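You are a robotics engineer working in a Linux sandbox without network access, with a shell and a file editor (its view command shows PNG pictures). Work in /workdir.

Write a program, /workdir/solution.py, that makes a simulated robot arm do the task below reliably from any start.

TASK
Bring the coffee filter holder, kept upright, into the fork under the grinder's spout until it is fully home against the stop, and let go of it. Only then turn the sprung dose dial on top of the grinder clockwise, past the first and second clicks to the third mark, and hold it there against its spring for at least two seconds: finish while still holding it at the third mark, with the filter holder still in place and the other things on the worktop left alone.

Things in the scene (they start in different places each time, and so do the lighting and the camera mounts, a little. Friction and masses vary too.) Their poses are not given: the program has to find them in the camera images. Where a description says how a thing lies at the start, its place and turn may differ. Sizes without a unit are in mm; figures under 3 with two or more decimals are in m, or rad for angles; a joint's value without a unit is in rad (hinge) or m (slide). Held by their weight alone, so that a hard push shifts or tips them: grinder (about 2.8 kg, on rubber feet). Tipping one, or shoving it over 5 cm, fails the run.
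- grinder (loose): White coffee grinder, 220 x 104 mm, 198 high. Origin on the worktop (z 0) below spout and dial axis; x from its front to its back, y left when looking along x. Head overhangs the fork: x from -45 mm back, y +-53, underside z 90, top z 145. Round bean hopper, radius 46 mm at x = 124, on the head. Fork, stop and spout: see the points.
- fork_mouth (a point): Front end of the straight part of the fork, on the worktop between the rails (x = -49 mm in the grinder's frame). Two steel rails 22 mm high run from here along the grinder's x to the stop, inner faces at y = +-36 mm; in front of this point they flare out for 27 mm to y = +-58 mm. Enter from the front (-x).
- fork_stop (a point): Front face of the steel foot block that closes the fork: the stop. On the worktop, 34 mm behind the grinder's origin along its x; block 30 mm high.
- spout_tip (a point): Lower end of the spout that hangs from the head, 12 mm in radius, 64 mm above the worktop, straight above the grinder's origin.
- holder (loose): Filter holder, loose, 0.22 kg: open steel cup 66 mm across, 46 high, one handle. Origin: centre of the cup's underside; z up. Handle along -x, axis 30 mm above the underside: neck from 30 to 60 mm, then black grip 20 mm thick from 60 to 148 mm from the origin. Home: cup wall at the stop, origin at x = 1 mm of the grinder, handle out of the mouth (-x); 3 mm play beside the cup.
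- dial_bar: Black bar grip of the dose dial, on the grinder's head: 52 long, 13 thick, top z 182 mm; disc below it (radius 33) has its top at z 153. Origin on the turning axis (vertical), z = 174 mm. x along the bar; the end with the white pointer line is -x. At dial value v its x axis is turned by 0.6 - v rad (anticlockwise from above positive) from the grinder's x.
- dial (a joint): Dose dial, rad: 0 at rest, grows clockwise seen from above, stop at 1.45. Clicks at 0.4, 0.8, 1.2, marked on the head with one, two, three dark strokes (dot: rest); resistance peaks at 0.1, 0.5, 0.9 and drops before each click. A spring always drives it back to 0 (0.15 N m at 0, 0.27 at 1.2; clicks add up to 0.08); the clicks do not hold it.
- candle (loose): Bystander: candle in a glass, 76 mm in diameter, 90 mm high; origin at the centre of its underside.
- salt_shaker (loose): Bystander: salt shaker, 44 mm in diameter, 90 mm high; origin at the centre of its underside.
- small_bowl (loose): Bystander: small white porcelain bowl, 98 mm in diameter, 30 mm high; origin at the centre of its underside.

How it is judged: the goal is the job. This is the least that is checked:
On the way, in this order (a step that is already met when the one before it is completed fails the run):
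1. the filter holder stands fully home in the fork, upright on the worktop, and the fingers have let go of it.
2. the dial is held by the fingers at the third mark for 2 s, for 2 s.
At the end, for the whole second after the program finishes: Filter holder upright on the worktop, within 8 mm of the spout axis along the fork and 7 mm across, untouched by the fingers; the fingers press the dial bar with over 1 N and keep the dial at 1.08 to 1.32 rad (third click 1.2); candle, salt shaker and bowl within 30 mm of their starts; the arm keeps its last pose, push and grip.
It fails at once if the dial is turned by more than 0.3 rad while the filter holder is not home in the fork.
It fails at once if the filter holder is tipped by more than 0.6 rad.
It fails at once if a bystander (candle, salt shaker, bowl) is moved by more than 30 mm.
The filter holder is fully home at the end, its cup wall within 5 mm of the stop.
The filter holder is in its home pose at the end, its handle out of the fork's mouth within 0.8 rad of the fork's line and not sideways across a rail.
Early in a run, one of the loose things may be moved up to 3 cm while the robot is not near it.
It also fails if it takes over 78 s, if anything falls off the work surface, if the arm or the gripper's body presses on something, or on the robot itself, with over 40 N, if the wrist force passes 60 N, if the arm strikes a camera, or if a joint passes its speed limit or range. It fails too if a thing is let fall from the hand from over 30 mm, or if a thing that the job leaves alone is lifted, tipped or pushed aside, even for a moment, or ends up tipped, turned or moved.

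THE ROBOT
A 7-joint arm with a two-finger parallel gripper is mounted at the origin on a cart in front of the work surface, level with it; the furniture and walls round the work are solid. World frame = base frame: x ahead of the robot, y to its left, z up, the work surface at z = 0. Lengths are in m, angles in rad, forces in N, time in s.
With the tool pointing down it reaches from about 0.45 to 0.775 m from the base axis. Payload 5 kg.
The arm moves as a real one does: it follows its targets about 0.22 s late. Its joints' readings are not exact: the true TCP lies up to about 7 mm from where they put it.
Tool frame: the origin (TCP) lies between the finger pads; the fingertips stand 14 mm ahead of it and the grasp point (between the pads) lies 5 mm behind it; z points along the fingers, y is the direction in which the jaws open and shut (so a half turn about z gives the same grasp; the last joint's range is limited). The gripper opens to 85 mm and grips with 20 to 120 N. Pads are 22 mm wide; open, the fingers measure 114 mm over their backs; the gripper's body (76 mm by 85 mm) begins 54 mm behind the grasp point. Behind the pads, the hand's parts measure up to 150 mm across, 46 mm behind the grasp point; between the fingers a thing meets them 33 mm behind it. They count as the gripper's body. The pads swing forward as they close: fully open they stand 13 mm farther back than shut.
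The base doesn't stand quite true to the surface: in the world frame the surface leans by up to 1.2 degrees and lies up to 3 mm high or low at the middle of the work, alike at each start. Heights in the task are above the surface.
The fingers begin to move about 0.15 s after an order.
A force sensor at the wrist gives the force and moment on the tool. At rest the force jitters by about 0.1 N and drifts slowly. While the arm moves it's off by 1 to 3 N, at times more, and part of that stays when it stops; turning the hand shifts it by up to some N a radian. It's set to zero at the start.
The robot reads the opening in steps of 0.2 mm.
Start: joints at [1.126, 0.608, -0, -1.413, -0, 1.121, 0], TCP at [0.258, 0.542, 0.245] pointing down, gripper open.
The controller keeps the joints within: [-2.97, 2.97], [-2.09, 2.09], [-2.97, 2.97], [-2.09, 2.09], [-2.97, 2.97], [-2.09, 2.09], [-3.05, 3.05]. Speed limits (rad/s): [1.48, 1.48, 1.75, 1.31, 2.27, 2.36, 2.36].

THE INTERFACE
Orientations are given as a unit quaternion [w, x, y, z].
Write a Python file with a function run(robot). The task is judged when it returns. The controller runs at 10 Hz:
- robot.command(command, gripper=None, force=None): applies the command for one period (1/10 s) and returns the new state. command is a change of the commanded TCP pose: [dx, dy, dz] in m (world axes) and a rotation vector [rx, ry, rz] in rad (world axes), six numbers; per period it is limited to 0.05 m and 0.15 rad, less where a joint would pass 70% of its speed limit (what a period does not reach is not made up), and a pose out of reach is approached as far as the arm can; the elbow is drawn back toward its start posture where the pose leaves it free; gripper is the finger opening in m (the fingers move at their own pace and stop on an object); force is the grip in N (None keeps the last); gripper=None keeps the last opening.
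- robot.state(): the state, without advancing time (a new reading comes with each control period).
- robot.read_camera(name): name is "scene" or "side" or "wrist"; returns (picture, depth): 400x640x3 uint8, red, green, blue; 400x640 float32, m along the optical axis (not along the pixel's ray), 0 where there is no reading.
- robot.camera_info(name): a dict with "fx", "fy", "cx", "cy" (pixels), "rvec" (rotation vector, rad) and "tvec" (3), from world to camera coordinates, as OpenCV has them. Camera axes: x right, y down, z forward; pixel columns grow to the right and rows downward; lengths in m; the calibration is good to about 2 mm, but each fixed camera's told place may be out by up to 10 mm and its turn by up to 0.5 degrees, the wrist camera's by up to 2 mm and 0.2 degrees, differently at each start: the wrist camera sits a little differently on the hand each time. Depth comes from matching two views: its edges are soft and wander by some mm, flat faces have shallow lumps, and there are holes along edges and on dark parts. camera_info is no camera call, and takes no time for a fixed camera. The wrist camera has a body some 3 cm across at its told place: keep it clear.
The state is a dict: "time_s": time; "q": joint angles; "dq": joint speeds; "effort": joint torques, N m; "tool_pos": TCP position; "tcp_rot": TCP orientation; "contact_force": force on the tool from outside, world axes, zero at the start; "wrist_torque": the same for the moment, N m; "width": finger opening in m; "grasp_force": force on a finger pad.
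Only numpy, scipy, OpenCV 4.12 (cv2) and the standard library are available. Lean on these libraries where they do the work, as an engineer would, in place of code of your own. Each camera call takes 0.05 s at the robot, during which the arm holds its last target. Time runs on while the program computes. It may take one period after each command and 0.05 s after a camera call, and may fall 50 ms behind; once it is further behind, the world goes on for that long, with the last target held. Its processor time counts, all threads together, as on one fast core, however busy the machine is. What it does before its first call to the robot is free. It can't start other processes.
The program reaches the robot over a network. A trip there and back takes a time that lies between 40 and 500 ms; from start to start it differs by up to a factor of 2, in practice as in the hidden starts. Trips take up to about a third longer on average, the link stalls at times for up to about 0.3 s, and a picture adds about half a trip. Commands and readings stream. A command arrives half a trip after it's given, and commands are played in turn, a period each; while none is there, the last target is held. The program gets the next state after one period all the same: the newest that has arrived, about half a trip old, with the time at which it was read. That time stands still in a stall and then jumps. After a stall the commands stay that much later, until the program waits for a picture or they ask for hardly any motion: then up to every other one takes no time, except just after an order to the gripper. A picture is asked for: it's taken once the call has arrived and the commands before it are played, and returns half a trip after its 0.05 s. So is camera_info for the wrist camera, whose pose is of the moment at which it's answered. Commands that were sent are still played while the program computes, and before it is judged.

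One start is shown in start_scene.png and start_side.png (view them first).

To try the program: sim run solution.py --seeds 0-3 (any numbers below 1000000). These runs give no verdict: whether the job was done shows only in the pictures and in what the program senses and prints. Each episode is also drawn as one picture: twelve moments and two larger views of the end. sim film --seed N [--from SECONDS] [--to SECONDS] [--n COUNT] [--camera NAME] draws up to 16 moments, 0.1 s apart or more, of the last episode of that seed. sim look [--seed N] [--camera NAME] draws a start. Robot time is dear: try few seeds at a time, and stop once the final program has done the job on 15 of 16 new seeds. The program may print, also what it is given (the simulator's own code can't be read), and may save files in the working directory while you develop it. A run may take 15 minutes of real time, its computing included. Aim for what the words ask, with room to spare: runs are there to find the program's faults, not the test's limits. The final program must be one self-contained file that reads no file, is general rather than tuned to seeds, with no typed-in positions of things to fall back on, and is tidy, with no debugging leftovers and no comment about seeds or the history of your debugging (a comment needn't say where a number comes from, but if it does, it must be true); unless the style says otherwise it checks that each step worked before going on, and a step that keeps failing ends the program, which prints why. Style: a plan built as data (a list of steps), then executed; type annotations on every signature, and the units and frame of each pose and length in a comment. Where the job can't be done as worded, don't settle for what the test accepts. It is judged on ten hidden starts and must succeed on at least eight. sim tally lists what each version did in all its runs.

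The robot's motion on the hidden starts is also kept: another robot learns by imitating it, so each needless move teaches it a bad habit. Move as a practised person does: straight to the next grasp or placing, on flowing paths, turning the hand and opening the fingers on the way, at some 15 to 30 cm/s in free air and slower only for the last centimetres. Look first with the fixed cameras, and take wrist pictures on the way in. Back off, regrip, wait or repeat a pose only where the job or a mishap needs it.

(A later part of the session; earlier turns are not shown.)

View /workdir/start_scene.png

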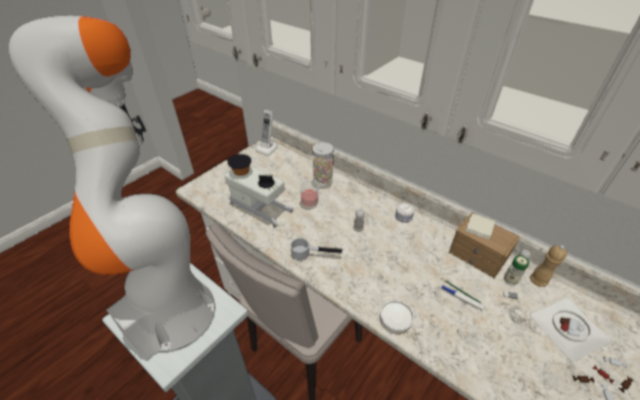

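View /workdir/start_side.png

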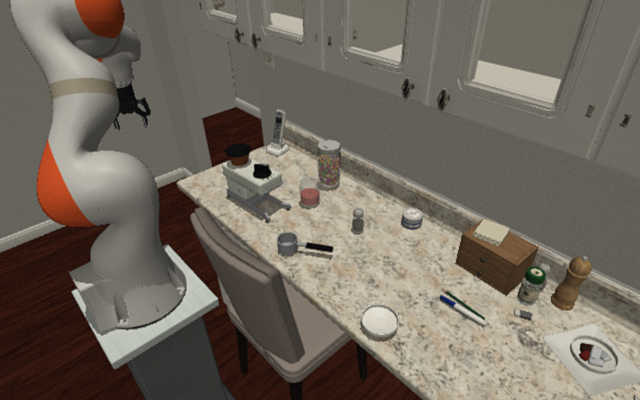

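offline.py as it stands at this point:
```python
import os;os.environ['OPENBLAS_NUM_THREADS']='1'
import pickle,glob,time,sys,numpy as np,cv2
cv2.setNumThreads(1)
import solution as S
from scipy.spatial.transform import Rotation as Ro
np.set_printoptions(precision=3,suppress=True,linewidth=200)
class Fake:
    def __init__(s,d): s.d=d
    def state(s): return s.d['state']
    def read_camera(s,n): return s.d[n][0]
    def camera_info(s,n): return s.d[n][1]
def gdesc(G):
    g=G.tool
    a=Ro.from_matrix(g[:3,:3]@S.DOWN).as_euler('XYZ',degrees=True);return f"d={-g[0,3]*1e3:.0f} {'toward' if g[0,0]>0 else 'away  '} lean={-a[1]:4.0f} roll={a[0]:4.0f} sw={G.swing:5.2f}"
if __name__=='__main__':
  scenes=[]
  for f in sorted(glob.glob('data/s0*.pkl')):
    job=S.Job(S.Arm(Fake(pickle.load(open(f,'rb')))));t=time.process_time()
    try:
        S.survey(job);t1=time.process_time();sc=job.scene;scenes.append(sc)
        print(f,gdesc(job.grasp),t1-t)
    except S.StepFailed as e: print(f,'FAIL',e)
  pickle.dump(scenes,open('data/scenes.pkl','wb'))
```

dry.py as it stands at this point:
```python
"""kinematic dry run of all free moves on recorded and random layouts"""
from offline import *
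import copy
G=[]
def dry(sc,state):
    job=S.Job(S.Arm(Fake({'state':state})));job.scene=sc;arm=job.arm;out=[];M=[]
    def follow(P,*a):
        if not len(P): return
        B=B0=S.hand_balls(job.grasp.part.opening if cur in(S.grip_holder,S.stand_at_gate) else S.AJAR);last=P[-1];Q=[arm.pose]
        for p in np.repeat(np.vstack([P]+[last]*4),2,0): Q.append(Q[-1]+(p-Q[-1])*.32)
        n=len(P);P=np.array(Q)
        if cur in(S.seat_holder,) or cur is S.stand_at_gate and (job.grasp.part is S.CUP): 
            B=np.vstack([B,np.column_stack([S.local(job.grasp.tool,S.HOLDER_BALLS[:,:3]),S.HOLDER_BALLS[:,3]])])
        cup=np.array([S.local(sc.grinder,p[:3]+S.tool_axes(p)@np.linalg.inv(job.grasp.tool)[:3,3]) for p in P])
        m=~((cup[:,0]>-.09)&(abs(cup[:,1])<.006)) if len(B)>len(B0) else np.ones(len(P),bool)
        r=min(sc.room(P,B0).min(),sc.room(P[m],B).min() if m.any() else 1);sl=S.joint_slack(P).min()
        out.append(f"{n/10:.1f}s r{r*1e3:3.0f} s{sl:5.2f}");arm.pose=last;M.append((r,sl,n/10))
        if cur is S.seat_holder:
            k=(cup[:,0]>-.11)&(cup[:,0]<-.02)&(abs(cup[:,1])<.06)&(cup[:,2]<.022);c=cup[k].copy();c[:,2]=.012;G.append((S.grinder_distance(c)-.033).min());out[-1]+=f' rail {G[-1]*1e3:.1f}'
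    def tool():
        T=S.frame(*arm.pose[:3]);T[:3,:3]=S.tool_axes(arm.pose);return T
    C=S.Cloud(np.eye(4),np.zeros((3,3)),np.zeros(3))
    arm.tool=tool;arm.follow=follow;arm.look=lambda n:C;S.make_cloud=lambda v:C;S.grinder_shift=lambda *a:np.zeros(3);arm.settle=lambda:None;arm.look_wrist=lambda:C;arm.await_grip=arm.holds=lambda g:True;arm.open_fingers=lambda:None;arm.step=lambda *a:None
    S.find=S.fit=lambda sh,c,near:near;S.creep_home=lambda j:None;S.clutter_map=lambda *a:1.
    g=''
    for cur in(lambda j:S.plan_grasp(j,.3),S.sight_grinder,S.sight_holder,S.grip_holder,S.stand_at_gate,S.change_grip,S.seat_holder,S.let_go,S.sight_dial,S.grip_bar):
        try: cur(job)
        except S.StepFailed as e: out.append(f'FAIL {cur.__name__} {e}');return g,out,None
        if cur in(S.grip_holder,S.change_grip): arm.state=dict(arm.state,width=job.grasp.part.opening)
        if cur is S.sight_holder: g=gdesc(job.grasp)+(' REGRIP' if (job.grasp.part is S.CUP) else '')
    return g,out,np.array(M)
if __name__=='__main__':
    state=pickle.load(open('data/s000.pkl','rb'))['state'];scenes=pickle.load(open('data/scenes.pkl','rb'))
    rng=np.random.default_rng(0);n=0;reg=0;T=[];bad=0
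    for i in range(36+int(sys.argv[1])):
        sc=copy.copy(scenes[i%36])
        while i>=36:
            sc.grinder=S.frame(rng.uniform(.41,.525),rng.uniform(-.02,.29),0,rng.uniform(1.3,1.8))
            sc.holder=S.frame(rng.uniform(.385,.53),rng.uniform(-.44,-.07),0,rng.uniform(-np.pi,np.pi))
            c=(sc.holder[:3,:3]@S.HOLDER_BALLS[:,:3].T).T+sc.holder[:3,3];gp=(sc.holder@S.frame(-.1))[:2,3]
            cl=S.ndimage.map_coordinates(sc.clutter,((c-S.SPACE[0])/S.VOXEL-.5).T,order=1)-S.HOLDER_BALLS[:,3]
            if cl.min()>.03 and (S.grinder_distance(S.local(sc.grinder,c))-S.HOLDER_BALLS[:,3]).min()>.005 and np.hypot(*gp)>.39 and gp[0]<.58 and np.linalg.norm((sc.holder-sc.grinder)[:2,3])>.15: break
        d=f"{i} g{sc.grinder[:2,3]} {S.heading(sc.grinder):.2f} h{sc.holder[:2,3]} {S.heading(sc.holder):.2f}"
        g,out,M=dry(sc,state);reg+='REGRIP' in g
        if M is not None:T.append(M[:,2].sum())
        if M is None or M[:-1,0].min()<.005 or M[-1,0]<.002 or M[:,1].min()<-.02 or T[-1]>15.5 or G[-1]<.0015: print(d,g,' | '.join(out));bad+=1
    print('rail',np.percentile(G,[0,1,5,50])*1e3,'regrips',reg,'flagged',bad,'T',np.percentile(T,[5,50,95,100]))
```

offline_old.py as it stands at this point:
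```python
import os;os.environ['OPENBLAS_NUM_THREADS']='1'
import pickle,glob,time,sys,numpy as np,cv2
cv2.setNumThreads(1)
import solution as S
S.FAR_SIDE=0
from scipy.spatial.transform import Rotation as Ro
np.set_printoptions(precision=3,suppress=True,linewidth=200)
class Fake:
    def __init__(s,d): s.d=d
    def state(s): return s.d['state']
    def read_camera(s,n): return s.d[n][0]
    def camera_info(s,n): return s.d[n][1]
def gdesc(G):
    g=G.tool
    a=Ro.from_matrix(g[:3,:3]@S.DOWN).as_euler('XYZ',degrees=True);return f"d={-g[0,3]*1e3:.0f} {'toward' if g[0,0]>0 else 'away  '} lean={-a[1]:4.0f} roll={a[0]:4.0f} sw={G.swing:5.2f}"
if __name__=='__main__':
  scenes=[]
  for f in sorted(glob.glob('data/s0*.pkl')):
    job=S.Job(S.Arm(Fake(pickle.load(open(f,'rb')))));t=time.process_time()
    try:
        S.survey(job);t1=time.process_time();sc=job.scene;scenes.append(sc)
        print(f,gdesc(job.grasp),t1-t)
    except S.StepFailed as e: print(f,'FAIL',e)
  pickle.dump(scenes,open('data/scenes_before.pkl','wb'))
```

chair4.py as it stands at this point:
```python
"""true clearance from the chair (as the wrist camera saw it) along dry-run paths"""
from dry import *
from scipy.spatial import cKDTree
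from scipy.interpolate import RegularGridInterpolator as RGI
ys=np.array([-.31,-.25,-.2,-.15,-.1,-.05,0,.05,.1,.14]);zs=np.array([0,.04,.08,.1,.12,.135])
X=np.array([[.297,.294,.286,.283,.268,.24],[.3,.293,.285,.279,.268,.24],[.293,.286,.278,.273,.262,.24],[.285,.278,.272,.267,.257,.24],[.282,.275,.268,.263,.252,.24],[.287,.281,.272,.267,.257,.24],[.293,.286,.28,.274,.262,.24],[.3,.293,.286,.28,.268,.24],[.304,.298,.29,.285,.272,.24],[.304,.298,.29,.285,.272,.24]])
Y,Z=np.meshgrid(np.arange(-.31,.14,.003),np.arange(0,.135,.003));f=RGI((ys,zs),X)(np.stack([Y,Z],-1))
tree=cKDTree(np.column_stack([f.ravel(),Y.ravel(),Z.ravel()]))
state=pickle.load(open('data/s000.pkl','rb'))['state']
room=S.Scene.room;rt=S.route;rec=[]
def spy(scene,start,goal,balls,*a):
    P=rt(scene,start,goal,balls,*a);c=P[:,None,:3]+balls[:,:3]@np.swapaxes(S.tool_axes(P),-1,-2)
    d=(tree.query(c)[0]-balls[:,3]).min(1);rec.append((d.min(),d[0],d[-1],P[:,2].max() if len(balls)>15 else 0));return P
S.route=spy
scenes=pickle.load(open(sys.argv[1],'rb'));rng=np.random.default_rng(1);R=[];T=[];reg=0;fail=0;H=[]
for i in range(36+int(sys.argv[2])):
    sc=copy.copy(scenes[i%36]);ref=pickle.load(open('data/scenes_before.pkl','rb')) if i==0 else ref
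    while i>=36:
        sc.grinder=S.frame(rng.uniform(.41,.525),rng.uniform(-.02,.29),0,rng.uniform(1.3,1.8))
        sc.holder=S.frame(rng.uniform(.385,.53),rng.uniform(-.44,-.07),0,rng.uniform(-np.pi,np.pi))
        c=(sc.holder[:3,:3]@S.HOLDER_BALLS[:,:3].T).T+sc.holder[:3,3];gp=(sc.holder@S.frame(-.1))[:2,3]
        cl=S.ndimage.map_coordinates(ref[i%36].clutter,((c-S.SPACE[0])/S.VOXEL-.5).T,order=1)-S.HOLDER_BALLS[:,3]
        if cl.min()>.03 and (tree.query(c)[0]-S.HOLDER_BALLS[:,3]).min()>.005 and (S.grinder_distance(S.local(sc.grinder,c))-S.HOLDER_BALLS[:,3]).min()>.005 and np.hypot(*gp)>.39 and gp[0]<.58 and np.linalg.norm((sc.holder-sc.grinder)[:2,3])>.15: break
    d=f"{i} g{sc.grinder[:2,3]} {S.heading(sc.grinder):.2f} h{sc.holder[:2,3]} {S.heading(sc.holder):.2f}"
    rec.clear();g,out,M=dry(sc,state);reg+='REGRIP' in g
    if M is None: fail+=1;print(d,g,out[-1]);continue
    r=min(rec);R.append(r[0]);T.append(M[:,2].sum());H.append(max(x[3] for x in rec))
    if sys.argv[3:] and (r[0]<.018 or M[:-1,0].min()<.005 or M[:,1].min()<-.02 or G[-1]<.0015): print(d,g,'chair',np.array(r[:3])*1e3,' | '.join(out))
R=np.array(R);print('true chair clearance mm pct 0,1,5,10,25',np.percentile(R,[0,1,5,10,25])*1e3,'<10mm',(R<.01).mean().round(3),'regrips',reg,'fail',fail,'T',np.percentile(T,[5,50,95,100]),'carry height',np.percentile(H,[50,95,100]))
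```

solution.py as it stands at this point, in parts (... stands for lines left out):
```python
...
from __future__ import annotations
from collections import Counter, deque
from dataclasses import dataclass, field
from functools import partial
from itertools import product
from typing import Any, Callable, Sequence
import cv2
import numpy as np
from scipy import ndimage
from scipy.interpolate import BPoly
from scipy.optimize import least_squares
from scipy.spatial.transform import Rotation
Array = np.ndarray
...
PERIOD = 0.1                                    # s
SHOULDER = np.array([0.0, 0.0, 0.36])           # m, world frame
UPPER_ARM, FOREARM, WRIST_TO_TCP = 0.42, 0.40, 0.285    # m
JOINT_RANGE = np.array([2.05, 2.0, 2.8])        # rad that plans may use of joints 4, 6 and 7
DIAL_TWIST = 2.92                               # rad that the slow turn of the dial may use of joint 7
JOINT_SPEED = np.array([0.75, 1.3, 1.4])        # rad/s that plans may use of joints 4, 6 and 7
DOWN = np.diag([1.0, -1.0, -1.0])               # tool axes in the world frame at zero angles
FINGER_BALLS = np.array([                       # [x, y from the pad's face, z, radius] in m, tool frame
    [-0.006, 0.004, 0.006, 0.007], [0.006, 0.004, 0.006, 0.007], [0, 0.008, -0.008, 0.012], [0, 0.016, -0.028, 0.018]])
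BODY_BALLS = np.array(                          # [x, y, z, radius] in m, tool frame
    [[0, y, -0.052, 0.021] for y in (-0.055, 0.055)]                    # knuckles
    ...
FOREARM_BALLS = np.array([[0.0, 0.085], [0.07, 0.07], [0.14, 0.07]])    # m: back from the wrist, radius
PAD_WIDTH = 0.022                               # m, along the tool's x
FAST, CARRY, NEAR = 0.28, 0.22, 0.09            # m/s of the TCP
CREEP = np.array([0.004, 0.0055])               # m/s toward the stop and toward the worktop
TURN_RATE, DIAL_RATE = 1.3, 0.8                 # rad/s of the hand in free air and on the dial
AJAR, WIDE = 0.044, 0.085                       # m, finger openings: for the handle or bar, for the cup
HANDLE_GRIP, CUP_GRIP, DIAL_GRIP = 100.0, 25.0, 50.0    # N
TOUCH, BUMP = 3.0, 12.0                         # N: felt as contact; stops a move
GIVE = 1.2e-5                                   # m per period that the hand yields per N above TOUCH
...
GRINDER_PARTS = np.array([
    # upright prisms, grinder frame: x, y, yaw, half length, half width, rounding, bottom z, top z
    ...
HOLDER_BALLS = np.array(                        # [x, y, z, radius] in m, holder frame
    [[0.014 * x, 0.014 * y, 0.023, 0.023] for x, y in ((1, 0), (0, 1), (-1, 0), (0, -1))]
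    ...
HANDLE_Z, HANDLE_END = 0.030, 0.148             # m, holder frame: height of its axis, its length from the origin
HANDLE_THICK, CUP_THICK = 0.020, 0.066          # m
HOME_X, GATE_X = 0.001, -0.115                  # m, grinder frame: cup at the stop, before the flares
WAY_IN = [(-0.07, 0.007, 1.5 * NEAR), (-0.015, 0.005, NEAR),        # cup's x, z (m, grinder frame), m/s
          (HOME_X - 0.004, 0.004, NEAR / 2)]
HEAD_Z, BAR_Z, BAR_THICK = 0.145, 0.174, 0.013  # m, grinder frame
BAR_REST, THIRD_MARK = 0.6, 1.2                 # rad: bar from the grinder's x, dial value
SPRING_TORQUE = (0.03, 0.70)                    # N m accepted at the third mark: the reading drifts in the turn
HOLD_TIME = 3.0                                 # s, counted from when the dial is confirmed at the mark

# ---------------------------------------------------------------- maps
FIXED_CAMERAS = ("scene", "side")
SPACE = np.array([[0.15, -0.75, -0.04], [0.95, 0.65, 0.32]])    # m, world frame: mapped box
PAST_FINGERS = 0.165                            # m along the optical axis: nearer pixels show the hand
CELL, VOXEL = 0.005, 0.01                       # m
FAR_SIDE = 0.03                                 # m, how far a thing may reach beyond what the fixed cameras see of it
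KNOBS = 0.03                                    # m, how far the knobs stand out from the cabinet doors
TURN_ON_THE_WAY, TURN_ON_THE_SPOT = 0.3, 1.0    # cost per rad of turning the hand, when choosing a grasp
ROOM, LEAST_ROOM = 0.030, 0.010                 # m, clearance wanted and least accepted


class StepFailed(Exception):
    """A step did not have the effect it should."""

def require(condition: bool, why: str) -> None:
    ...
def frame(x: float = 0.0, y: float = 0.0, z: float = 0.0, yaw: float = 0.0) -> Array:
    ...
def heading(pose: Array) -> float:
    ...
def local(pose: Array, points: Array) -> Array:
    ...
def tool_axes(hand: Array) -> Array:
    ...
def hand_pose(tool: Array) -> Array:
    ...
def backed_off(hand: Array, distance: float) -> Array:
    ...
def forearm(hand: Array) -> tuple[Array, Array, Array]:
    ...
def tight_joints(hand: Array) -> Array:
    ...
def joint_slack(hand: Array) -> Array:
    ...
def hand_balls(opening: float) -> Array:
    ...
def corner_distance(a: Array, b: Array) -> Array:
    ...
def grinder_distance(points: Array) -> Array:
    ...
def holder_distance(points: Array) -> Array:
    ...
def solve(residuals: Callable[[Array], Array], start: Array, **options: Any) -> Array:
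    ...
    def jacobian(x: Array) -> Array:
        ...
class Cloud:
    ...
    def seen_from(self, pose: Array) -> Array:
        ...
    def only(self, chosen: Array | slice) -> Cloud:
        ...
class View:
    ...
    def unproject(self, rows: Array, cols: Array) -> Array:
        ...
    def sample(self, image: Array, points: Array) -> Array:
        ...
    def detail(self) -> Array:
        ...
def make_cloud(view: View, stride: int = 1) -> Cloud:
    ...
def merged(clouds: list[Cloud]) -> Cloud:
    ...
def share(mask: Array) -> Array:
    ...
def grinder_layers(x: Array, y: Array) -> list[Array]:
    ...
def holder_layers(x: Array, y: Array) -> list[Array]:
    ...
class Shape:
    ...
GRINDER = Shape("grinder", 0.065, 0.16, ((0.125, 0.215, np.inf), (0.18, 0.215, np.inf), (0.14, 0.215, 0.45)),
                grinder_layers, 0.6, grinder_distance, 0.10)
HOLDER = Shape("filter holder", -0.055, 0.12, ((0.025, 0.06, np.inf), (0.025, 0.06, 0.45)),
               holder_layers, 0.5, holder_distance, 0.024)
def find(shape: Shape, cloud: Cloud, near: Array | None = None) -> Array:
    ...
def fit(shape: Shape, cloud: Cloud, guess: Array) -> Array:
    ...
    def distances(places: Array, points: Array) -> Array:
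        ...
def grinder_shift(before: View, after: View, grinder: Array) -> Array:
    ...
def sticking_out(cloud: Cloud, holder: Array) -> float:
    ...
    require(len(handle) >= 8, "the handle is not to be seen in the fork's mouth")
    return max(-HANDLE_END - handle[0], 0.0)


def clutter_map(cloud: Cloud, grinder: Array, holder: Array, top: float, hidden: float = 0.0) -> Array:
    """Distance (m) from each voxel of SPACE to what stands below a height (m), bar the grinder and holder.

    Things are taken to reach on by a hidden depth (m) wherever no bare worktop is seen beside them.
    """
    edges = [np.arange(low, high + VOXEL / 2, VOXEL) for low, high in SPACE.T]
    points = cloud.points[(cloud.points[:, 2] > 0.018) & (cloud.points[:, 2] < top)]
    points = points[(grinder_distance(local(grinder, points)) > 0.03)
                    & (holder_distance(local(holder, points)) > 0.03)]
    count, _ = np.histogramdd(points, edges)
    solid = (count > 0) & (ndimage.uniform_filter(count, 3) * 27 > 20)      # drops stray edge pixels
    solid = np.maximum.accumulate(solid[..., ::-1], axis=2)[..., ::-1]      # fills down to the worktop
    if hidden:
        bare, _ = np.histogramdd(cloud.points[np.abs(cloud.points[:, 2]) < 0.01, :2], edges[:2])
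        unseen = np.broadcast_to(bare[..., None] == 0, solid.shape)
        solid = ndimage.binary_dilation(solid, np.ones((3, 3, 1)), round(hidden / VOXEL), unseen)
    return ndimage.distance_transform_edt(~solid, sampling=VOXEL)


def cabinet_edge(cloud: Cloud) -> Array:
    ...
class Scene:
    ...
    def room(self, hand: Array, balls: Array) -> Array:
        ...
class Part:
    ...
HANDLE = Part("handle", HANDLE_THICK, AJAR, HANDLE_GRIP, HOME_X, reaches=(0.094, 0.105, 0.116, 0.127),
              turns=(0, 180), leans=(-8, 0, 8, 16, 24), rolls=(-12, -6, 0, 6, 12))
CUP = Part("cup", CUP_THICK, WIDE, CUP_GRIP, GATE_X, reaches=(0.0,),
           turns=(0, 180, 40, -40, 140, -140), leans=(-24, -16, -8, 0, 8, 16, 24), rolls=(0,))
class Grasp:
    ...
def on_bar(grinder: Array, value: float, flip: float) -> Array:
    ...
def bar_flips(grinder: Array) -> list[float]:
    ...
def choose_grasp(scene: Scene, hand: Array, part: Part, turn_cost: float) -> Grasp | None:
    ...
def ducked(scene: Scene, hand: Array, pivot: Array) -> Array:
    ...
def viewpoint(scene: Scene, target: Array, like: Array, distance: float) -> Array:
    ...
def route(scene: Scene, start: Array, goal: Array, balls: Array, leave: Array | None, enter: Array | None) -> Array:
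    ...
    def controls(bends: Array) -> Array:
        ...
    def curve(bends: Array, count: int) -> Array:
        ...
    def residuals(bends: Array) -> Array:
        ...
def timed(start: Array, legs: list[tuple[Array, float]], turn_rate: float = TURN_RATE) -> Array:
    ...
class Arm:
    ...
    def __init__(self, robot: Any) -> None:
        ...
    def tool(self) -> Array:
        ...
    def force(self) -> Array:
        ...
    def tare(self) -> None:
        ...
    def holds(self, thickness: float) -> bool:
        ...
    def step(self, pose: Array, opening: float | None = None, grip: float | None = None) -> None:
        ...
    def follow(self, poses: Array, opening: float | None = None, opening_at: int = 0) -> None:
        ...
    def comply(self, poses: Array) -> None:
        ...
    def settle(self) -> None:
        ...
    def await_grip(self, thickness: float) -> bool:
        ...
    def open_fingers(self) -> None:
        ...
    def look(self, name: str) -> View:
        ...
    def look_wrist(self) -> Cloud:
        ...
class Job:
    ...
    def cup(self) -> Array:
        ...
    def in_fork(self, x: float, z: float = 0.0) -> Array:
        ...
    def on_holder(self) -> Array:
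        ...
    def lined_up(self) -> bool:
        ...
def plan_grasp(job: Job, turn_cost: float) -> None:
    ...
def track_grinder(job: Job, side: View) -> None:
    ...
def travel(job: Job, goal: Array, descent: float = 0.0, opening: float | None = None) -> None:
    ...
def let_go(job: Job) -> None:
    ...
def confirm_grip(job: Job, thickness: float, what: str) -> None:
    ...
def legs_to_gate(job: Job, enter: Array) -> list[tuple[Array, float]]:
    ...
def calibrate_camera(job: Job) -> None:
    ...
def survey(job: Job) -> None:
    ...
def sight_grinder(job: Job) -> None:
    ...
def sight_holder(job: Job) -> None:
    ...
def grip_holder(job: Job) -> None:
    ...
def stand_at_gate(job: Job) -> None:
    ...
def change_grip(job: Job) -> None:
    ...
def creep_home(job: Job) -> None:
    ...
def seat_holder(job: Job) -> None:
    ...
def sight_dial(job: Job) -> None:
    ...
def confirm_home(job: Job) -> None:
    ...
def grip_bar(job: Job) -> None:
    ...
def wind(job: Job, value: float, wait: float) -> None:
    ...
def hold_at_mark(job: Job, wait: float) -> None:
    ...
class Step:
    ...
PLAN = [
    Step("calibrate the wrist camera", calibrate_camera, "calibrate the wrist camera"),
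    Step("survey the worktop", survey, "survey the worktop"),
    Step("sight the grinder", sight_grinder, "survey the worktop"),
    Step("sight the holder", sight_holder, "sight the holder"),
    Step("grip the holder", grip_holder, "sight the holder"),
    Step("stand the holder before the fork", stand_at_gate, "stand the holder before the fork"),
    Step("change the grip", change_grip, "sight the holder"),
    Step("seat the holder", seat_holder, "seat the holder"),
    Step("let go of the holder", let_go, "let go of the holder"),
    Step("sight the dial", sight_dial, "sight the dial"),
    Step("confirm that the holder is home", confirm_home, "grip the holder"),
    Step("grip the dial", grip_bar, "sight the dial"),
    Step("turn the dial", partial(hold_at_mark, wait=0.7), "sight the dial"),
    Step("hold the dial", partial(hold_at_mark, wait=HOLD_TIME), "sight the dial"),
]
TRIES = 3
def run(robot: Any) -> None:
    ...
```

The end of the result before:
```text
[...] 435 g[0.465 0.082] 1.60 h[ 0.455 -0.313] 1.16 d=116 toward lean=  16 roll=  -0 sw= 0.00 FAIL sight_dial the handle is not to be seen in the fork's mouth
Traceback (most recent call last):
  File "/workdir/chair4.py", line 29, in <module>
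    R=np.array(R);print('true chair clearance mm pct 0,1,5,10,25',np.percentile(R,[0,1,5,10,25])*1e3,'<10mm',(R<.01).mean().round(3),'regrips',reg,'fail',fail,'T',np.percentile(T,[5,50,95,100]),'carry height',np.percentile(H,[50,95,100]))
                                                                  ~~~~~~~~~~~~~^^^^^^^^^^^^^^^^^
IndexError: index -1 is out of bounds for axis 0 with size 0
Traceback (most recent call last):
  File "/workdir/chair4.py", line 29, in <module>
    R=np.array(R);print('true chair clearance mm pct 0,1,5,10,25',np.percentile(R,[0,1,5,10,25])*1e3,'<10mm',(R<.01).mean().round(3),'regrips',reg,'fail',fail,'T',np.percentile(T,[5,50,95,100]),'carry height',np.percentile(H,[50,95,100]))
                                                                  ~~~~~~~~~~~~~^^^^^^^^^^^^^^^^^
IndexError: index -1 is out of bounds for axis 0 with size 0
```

```bash
cd /workdir && sed -i 's/S.creep_home=lambda j:None;/S.creep_home=lambda j:None;S.sticking_out=lambda *a:0.;/' dry.py && nproc && for h in 0.01 0.02; do sed "s/S.FAR_SIDE=0/S.FAR_SIDE=$h/; s#scenes_before#scenes_$h#" offline_old.py > oo.py; python3 oo.py >/dev/null; done
sed -i 's/^scenes=pickle.load(open(sys.argv\[1\]/S.ROOM=float(os.environ.get("ROOM",S.ROOM))\n&/' chair4.py
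(python3 chair4.py data/scenes_before.pkl 300 > c0.txt & python3 chair4.py data/scenes_0.01.pkl 300 > c1.txt & python3 chair4.py data/scenes_0.02.pkl 300 > c2.txt & python3 chair4.py data/scenes.pkl 300 > c3.txt & ROOM=0.05 python3 chair4.py data/scenes_before.pkl 300 > c4.txt; wait); for i in 0 1 2 3 4; do echo == $i; tail -n 8 c$i.txt | cut -c1-250; done
```

```text
4
== 0
true chair clearance mm pct 0,1,5,10,25 [-3.096  1.612  7.342 12.396 29.16 ] <10mm 0.074 regrips 10 fail 0 T [ 9.5   10.8   12.525 15.1  ] carry height [0.259 0.261 0.263]
== 1
303 g[0.439 0.011] 1.31 h[ 0.461 -0.161] -2.32 d=127 away   lean=  24 roll=  -0 sw= 0.00 FAIL seat_holder there is no clear way for the hand
true chair clearance mm pct 0,1,5,10,25 [ 6.236 10.107 16.715 21.154 31.718] <10mm 0.012 regrips 18 fail 1 T [ 9.5 10.8 12.6 15.1] carry height [0.259 0.261 0.263]
== 2
true chair clearance mm pct 0,1,5,10,25 [ 6.236 14.467 23.705 27.795 39.262] <10mm 0.006 regrips 23 fail 0 T [ 9.5 10.9 12.8 15.1] carry height [0.259 0.261 0.263]
== 3
221 g[ 0.416 -0.011] 1.35 h[ 0.422 -0.422] 0.61 d=105 toward lean=  16 roll=  12 sw= 0.12 FAIL seat_holder there is no clear way for the hand
true chair clearance mm pct 0,1,5,10,25 [ 6.236 16.256 30.551 36.925 46.51 ] <10mm 0.006 regrips 35 fail 1 T [ 9.5  10.9  13.23 15.2 ] carry height [0.259 0.261 0.262]
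== 4
true chair clearance mm pct 0,1,5,10,25 [-3.096  2.503 15.809 22.896 38.819] <10mm 0.036 regrips 10 fail 0 T [ 9.5   10.9   12.525 15.1  ] carry height [0.26  0.264 0.27 ]
```

```bash
cd /workdir && python3 - <<'E'
s=open('solution.py').read()
old=s[s.index("    if hidden:\n"):s.index("    return ndimage.distance_transform_edt(~solid")]
new='''    if hidden:
        bare, _ = np.histogramdd(cloud.points[np.abs(cloud.points[:, 2]) < 0.01, :2], edges[:2])
        for _ in range(round(hidden / VOXEL)):
            solid[..., :-DROP] |= ndimage.maximum_filter(solid[..., DROP:], (3, 3, 1)) & (bare[..., None] == 0)
'''
s=s.replace(old,new).replace("KNOBS = 0.03 ","DROP = 3\nKNOBS = 0.03 ")
open('solution.py','w').write(s)
E
for d in 2 3 4; do sed "s/S.FAR_SIDE=0/S.DROP=$d/; s#scenes_before#scenes_d$d#" offline_old.py > oo.py; python3 oo.py | grep -c "d=0 "; done
(for d in 2 3 4; do python3 chair4.py data/scenes_d$d.pkl 300 v > c$d.txt & done; wait); for i in 2 3 4; do echo == $i; tail -n 12 c$i.txt | cut -c1-290; done
```

```text
1
1
1
== 2
8 g[0.434 0.18 ] 1.63 h[ 0.454 -0.279] 0.35 d=94 toward lean=  16 roll=  12 sw= 0.00 chair [ 22.79   22.79  107.002] 1.9s r 38 s 0.10 | 2.2s r 59 s 0.02 | 1.1s r 13 s 0.23 | 3.2s r  0 s 0.23 rail 2.6 | 1.1s r 16 s 0.18 | 1.0s r  7 s 0.16
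51 g[0.423 0.043] 1.44 h[ 0.431 -0.324] 0.48 d=105 toward lean=  16 roll=  12 sw= 0.00 chair [16.911 16.911 55.598] 2.3s r 42 s 0.02 | 1.9s r 59 s 0.02 | 1.1s r 17 s 0.38 | 2.8s r 17 s 0.17 rail 2.6 | 1.1s r 23 s 0.09 | 1.0s r  7 s 0.03
67 g[0.521 0.122] 1.72 h[ 0.393 -0.297] 0.38 d=0 toward lean=  16 roll=  -0 sw= 0.00 REGRIP chair [ 15.246  15.727 184.759] 2.1s r 23 s 0.12 | 2.1s r 23 s 0.01 | 1.2s r 26 s 0.04 | 2.5s r  0 s 0.10 | 3.3s r 13 s 0.22 | 1.6s r 13 s 0.16 rail 2.6 | 1.3s r 15 s 0.11 | 1.0s r  7 s 0.17
91 g[0.426 0.112] 1.57 h[ 0.448 -0.219] -0.01 d=0 toward lean=  16 roll=  -0 sw= 0.00 REGRIP chair [ 9.611  9.611 72.171] 2.0s r 41 s 0.03 | 1.6s r 61 s 0.01 | 1.2s r 88 s 0.02 | 2.1s r -7 s 0.02 | 1.4s r 27 s 0.03 | 1.6s r 21 s 0.05 rail 2.6 | 1.1s r 30 s 0.05 | 1.0s r  7 s 0.07
130 g[0.48  0.047] 1.65 h[ 0.404 -0.191] 0.97 d=0 toward lean=  16 roll=  -0 sw= 0.00 REGRIP chair [ 20.536  20.536 143.711] 2.4s r 28 s 0.04 | 1.5s r 28 s 0.02 | 1.2s r 44 s 0.05 | 1.6s r -1 s 0.05 | 1.4s r 24 s 0.28 | 1.6s r 19 s 0.28 rail 2.6 | 1.1s r 23 s 0.15 | 1.1s r  7 s 0.13
199 g[0.451 0.133] 1.46 h[ 0.41  -0.257] 1.01 d=127 toward lean=  24 roll=  -0 sw= 0.00 chair [17.612 22.263 77.084] 2.1s r 43 s 0.04 | 2.2s r 57 s 0.01 | 1.0s r 20 s 0.37 | 3.1s r 19 s 0.05 rail 2.6 | 1.2s r 21 s 0.05 | 1.1s r  7 s 0.14
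213 g[0.508 0.002] 1.67 h[ 0.393 -0.251] 0.78 d=0 toward lean=  16 roll=  -0 sw=-0.12 REGRIP chair [ 16.015  16.015 172.018] 2.5s r 24 s 0.03 | 1.6s r 24 s 0.03 | 1.2s r 26 s 0.09 | 1.8s r -5 s 0.09 | 1.4s r 18 s 0.39 | 1.6s r 20 s 0.35 rail 2.6 | 1.1s r 20 s 0.20 | 1.0s r  7 s 0.15
259 g[0.518 0.123] 1.36 h[ 0.421 -0.289] 0.71 d=127 toward lean=   8 roll=   6 sw= 0.00 chair [  7.703   7.703 129.401] 2.1s r 19 s 0.13 | 2.1s r 19 s 0.04 | 1.1s r 13 s 0.30 | 3.1s r 13 s 0.25 rail 2.6 | 1.1s r 14 s 0.16 | 1.0s r  7 s 0.15
275 g[0.499 0.193] 1.57 h[ 0.44  -0.334] 0.52 d=127 toward lean=  16 roll=  -0 sw= 0.00 chair [ 16.41   25.394 149.471] 1.9s r 19 s 0.21 | 2.5s r 19 s 0.02 | 1.1s r 25 s 0.25 | 3.6s r 24 s 0.20 rail 2.6 | 1.1s r 21 s 0.16 | 1.1s r  7 s 0.16
295 g[ 0.426 -0.012] 1.79 h[ 0.389 -0.421] -0.26 d=94 toward lean=  16 roll=  -0 sw= 0.00 chair [10.049 59.001 10.049] 2.4s r 48 s 0.02 | 1.8s r 61 s 0.01 | 1.1s r 14 s 0.02 | 3.4s r 14 s 0.04 rail 2.7 | 1.1s r 16 s 0.20 | 1.0s r  7 s 0.03
309 g[0.487 0.081] 1.74 h[ 0.404 -0.412] -0.66 d=94 away   lean=   8 roll=   6 sw= 0.00 chair [  6.236   6.236 182.062] 2.3s r 14 s 0.18 | 2.2s r 14 s 0.03 | 1.2s r 19 s 0.07 | 3.7s r -5 s 0.08 rail 2.7 | 1.3s r 19 s 0.13 | 1.0s r  7 s 0.13
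true chair clearance mm pct 0,1,5,10,25 [ 6.236 11.868 25.274 31.62  41.427] <10mm 0.009 regrips 18 fail 0 T [ 9.5 10.8 12.6 15.1] carry height [0.259 0.261 0.262]
== 3
91 g[0.426 0.112] 1.57 h[ 0.448 -0.219] -0.01 d=0 toward lean=  16 roll=  -0 sw= 0.00 REGRIP chair [ 9.611  9.611 72.171] 2.0s r 41 s 0.03 | 1.6s r 61 s 0.01 | 1.2s r 99 s 0.02 | 2.1s r -3 s 0.02 | 1.4s r 27 s 0.03 | 1.6s r 21 s 0.05 rail 2.6 | 1.1s r 30 s 0.05 | 1.0s r  7 s 0.07
187 g[0.412 0.178] 1.46 h[ 0.418 -0.366] -0.17 d=94 toward lean=  16 roll=  12 sw= 0.00 chair [12.938 46.164 13.106] 1.8s r 42 s 0.05 | 2.4s r 58 s 0.01 | 1.1s r 18 s 0.09 | 3.5s r 16 s 0.07 rail 2.6 | 1.1s r 16 s 0.04 | 1.0s r  7 s 0.04
199 g[0.451 0.133] 1.46 h[ 0.41  -0.257] 1.01 d=127 toward lean=  16 roll=  -0 sw= 0.00 chair [15.305 16.735 78.738] 2.0s r 43 s 0.09 | 2.1s r 44 s 0.02 | 1.1s r 25 s 0.31 | 3.1s r 23 s 0.03 rail 2.6 | 1.1s r 21 s 0.03 | 1.1s r  7 s 0.14
213 g[0.508 0.002] 1.67 h[ 0.393 -0.251] 0.78 d=0 toward lean=  16 roll=  -0 sw=-0.12 REGRIP chair [ 16.015  16.015 172.018] 2.5s r 24 s 0.03 | 1.6s r 24 s 0.03 | 1.2s r 29 s 0.09 | 1.8s r  6 s 0.09 | 1.4s r 18 s 0.39 | 1.6s r 20 s 0.35 rail 2.6 | 1.1s r 20 s 0.20 | 1.0s r  7 s 0.15
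230 g[0.512 0.007] 1.43 h[ 0.429 -0.375] -0.21 d=105 toward lean=  16 roll=   6 sw= 0.00 chair [ 12.699  12.699 127.637] 2.5s r 22 s 0.06 | 1.8s r 22 s 0.02 | 1.1s r 15 s 0.03 | 3.1s r 11 s 0.05 rail 2.6 | 1.1s r 24 s 0.18 | 1.0s r  7 s 0.15
242 g[0.447 0.017] 1.76 h[ 0.408 -0.167] 1.00 d=94 toward lean=  16 roll=  12 sw= 0.00 chair [ 13.609  13.609 145.053] 2.5s r 17 s 0.04 | 1.4s r 17 s 0.16 | 1.1s r 13 s 0.23 | 2.5s r 13 s 0.23 rail 2.6 | 1.1s r 16 s 0.19 | 1.0s r  7 s 0.09
259 g[0.518 0.123] 1.36 h[ 0.421 -0.289] 0.71 d=127 toward lean=  16 roll=   6 sw= 0.00 chair [  9.849  11.987 127.023] 2.1s r 21 s 0.11 | 2.2s r 21 s 0.02 | 1.1s r 25 s 0.31 | 3.1s r 22 s 0.26 rail 2.6 | 1.1s r 14 s 0.16 | 1.0s r  7 s 0.15
283 g[0.474 0.046] 1.61 h[ 0.421 -0.323] 0.17 d=94 toward lean=  16 roll=  12 sw= 0.00 chair [  3.996   3.996 143.32 ] 2.3s r 27 s 0.05 | 1.9s r 27 s 0.03 | 1.1s r 12 s 0.18 | 3.0s r 11 s 0.18 rail 2.7 | 1.1s r 16 s 0.16 | 1.0s r  7 s 0.13
295 g[ 0.426 -0.012] 1.79 h[ 0.389 -0.421] -0.26 d=94 toward lean=  24 roll=   6 sw= 0.00 chair [12.358 57.594 12.358] 2.5s r 48 s 0.01 | 1.8s r 64 s 0.01 | 1.1s r 27 s 0.02 | 3.4s r 25 s 0.03 rail 2.7 | 1.1s r 19 s 0.20 | 1.0s r  7 s 0.03
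303 g[0.439 0.011] 1.31 h[ 0.461 -0.161] -2.32 d=127 away   lean=  24 roll=  -0 sw= 0.00 chair [ 15.467 141.302  17.367] 2.3s r 21 s 0.15 | 1.0s r 17 s 0.13 | 1.4s r 13 s 0.36 | 3.8s r 13 s 0.05 rail 2.6 | 1.3s r 24 s 0.03 | 1.0s r  7 s 0.07
309 g[0.487 0.081] 1.74 h[ 0.404 -0.412] -0.66 d=105 away   lean=  -0 roll=   6 sw= 0.00 chair [  6.236   6.236 182.34 ] 2.3s r 19 s 0.17 | 2.2s r 19 s 0.07 | 1.2s r 21 s 0.06 | 3.7s r -0 s 0.07 rail 2.6 | 1.3s r 19 s 0.13 | 1.0s r  7 s 0.13
true chair clearance mm pct 0,1,5,10,25 [ 3.996 10.229 20.689 26.467 35.187] <10mm 0.012 regrips 16 fail 0 T [ 9.5 10.8 12.6 15.1] carry height [0.259 0.261 0.263]
== 4
130 g[0.48  0.047] 1.65 h[ 0.404 -0.191] 0.97 d=94 away   lean=   8 roll=  12 sw=-0.12 chair [ 11.078  11.078 146.823] 2.2s r 25 s 0.12 | 1.6s r 25 s 0.11 | 1.2s r 11 s 0.24 | 2.6s r 11 s 0.24 rail 2.6 | 1.3s r 17 s 0.14 | 1.0s r  7 s 0.13
187 g[0.412 0.178] 1.46 h[ 0.418 -0.366] -0.17 d=105 toward lean=  16 roll=  12 sw= 0.00 chair [ 2.876 46.164  3.153] 1.8s r 42 s 0.05 | 2.4s r 58 s 0.01 | 1.1s r 13 s 0.08 | 3.3s r 13 s 0.07 rail 2.6 | 1.1s r 23 s 0.04 | 1.0s r  7 s 0.04
199 g[0.451 0.133] 1.46 h[ 0.41  -0.257] 1.01 d=116 toward lean=  16 roll=  -0 sw= 0.00 chair [ 8.858  8.858 80.775] 2.0s r 43 s 0.09 | 2.1s r 44 s 0.02 | 1.1s r 24 s 0.30 | 3.1s r 23 s 0.03 rail 2.6 | 1.1s r 21 s 0.03 | 1.1s r  7 s 0.14
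213 g[0.508 0.002] 1.67 h[ 0.393 -0.251] 0.78 d=0 toward lean=  16 roll=  -0 sw=-0.12 REGRIP chair [ 16.015  16.015 172.018] 2.5s r 24 s 0.03 | 1.6s r 24 s 0.03 | 1.2s r 29 s 0.09 | 1.8s r 13 s 0.09 | 1.4s r 18 s 0.39 | 1.6s r 20 s 0.35 rail 2.6 | 1.1s r 20 s 0.20 | 1.0s r  7 s 0.15
230 g[0.512 0.007] 1.43 h[ 0.429 -0.375] -0.21 d=105 toward lean=  16 roll=   6 sw= 0.00 chair [ 12.699  12.699 127.637] 2.5s r 22 s 0.06 | 1.8s r 22 s 0.02 | 1.1s r 18 s 0.03 | 3.1s r 19 s 0.05 rail 2.6 | 1.1s r 24 s 0.18 | 1.0s r  7 s 0.15
242 g[0.447 0.017] 1.76 h[ 0.408 -0.167] 1.00 d=94 toward lean=  16 roll=   6 sw= 0.00 chair [  7.8    7.8  138.16] 2.4s r 38 s 0.03 | 1.4s r 38 s 0.07 | 1.1s r 12 s 0.14 | 2.5s r 12 s 0.14 rail 2.6 | 1.1s r 16 s 0.19 | 1.0s r  7 s 0.09
259 g[0.518 0.123] 1.36 h[ 0.421 -0.289] 0.71 d=127 toward lean=  16 roll=  -0 sw= 0.00 chair [  5.487   8.355 120.917] 2.1s r 23 s 0.12 | 2.2s r 23 s 0.02 | 1.1s r 24 s 0.22 | 3.2s r 24 s 0.17 rail 2.6 | 1.1s r 14 s 0.15 | 1.0s r  7 s 0.15
283 g[0.474 0.046] 1.61 h[ 0.421 -0.323] 0.17 d=94 toward lean=  16 roll=  12 sw= 0.00 chair [  3.996   3.996 143.32 ] 2.3s r 27 s 0.05 | 1.9s r 27 s 0.03 | 1.1s r 12 s 0.18 | 3.0s r 12 s 0.18 rail 2.7 | 1.1s r 16 s 0.16 | 1.0s r  7 s 0.13
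295 g[ 0.426 -0.012] 1.79 h[ 0.389 -0.421] -0.26 d=116 toward lean=  16 roll=   6 sw= 0.00 chair [  6.55    9.255 125.448] 2.4s r 48 s 0.01 | 1.9s r 64 s 0.01 | 1.1s r 25 s 0.04 | 3.4s r 25 s 0.06 rail 2.7 | 1.1s r 19 s 0.20 | 1.0s r  7 s 0.03
303 g[0.439 0.011] 1.31 h[ 0.461 -0.161] -2.32 d=127 away   lean=  24 roll=  -0 sw= 0.00 chair [ 15.361 141.302  17.367] 2.3s r 21 s 0.15 | 1.0s r 17 s 0.13 | 1.4s r 13 s 0.36 | 3.8s r 13 s 0.05 rail 2.6 | 1.3s r 24 s 0.03 | 1.0s r  7 s 0.07
309 g[0.487 0.081] 1.74 h[ 0.404 -0.412] -0.66 d=105 away   lean=  -0 roll=   6 sw= 0.00 chair [  6.236   6.236 182.34 ] 2.3s r 19 s 0.17 | 2.2s r 19 s 0.07 | 1.2s r 29 s 0.06 | 3.7s r 10 s 0.07 rail 2.6 | 1.3s r 19 s 0.13 | 1.0s r  7 s 0.13
true chair clearance mm pct 0,1,5,10,25 [ 0.586  5.749 17.987 21.797 31.58 ] <10mm 0.027 regrips 13 fail 0 T [ 9.5 10.8 12.6 15.1] carry height [0.259 0.261 0.263]
```

```bash
cd /workdir && python3 - <<'E'
s=open('solution.py').read()
s=s.replace("DROP = 3\n","")
s=s.replace('''        for _ in range(round(hidden / VOXEL)):
            solid[..., :-DROP] |= ndimage.maximum_filter(solid[..., DROP:], (3, 3, 1)) & (bare[..., None] == 0)
''','''        for _ in range(round(hidden / VOXEL)):                              # one voxel out for every two down
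            solid[..., :-2] |= ndimage.maximum_filter(solid[..., 2:], (3, 3, 1)) & (bare[..., None] == 0)
''')
s=s.replace("Things are taken to reach on by a hidden depth (m) wherever no bare worktop is seen beside them.","Things are taken to widen toward their feet, by up to a hidden depth (m), where no bare worktop is seen.")
open('solution.py','w').write(s)
E
diff v_before_chair.py solution.py; awk 'length>120' solution.py; python3 offline.py | grep -c "d=0 "
sed -i 's/default_rng(1)/default_rng(int(os.environ.get("R",1)))/' chair4.py
(for r in 2 3 4 5; do R=$r python3 chair4.py data/scenes.pkl 300 > c$r.txt & done; wait); cat c2.txt c3.txt c4.txt c5.txt | cut -c1-250
```

```text
80a81
> FAR_SIDE = 0.03                                 # m, how far a thing may reach beyond what the fixed cameras see of it
384,385c385,390
< def clutter_map(cloud: Cloud, grinder: Array, holder: Array, top: float) -> Array:
<     """Distance (m) from each voxel of SPACE to what stands below a height (m), bar the grinder and holder."""
---
> def clutter_map(cloud: Cloud, grinder: Array, holder: Array, top: float, hidden: float = 0.0) -> Array:
>     """Distance (m) from each voxel of SPACE to what stands below a height (m), bar the grinder and holder.
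> 
>     Things are taken to widen toward their feet, by up to a hidden depth (m), where no bare worktop is seen.
>     """
>     edges = [np.arange(low, high + VOXEL / 2, VOXEL) for low, high in SPACE.T]
389c394
<     count, _ = np.histogramdd(points, [np.arange(low, high + VOXEL / 2, VOXEL) for low, high in SPACE.T])
---
>     count, _ = np.histogramdd(points, edges)
391a397,400
>     if hidden:
>         bare, _ = np.histogramdd(cloud.points[np.abs(cloud.points[:, 2]) < 0.01, :2], edges[:2])
>         for _ in range(round(hidden / VOXEL)):                              # one voxel out for every two down
>             solid[..., :-2] |= ndimage.maximum_filter(solid[..., 2:], (3, 3, 1)) & (bare[..., None] == 0)
765c774
<     job.scene = Scene(grinder, holder, clutter_map(cloud, grinder, holder, 0.21), cabinet_edge(cloud))
---
>     job.scene = Scene(grinder, holder, clutter_map(cloud, grinder, holder, 0.21, FAR_SIDE), cabinet_edge(cloud))
1
88 g[0.512 0.169] 1.77 h[ 0.475 -0.098] 0.10 d=0 away   lean=   8 roll=  -0 sw= 0.00 REGRIP FAIL change_grip there is no room to grip the handle
221 g[0.423 0.138] 1.33 h[ 0.392 -0.276] -1.08  FAIL <lambda> there is no room to grip the filter holder
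true chair clearance mm pct 0,1,5,10,25 [11.295 17.599 26.819 30.612 39.627] <10mm 0.0 regrips 24 fail 2 T [ 9.4   10.9   12.835 14.4  ] carry height [0.259 0.261 0.263]
153 g[0.517 0.163] 1.80 h[ 0.426 -0.259] 1.15 d=94 away   lean=   8 roll=  -6 sw= 0.00 FAIL seat_holder there is no clear way for the hand
277 g[0.521 0.153] 1.78 h[ 0.417 -0.362] 2.23 d=0 away   lean=  -0 roll=  -0 sw= 0.00 REGRIP FAIL change_grip there is no room to grip the handle
true chair clearance mm pct 0,1,5,10,25 [ 8.657 16.789 25.776 30.748 40.564] <10mm 0.006 regrips 10 fail 2 T [ 9.4 10.9 12.3 16.5] carry height [0.259 0.261 0.264]
190 g[0.512 0.202] 1.76 h[ 0.476 -0.259] 0.38 d=94 toward lean=  16 roll=  -0 sw= 0.00 FAIL seat_holder there is no clear way for the hand
true chair clearance mm pct 0,1,5,10,25 [ 7.841 17.001 25.867 29.941 39.254] <10mm 0.003 regrips 14 fail 1 T [ 9.4  10.8  12.33 14.4 ] carry height [0.258 0.261 0.263]
124 g[0.507 0.234] 1.77 h[ 0.401 -0.419] 1.58 d=105 away   lean=  -0 roll=  -0 sw= 0.00 FAIL seat_holder there is no clear way for the hand
true chair clearance mm pct 0,1,5,10,25 [ 4.921 12.839 23.425 29.117 38.745] <10mm 0.009 regrips 12 fail 1 T [ 9.47 10.8  12.4  13.7 ] carry height [0.259 0.261 0.263]
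```

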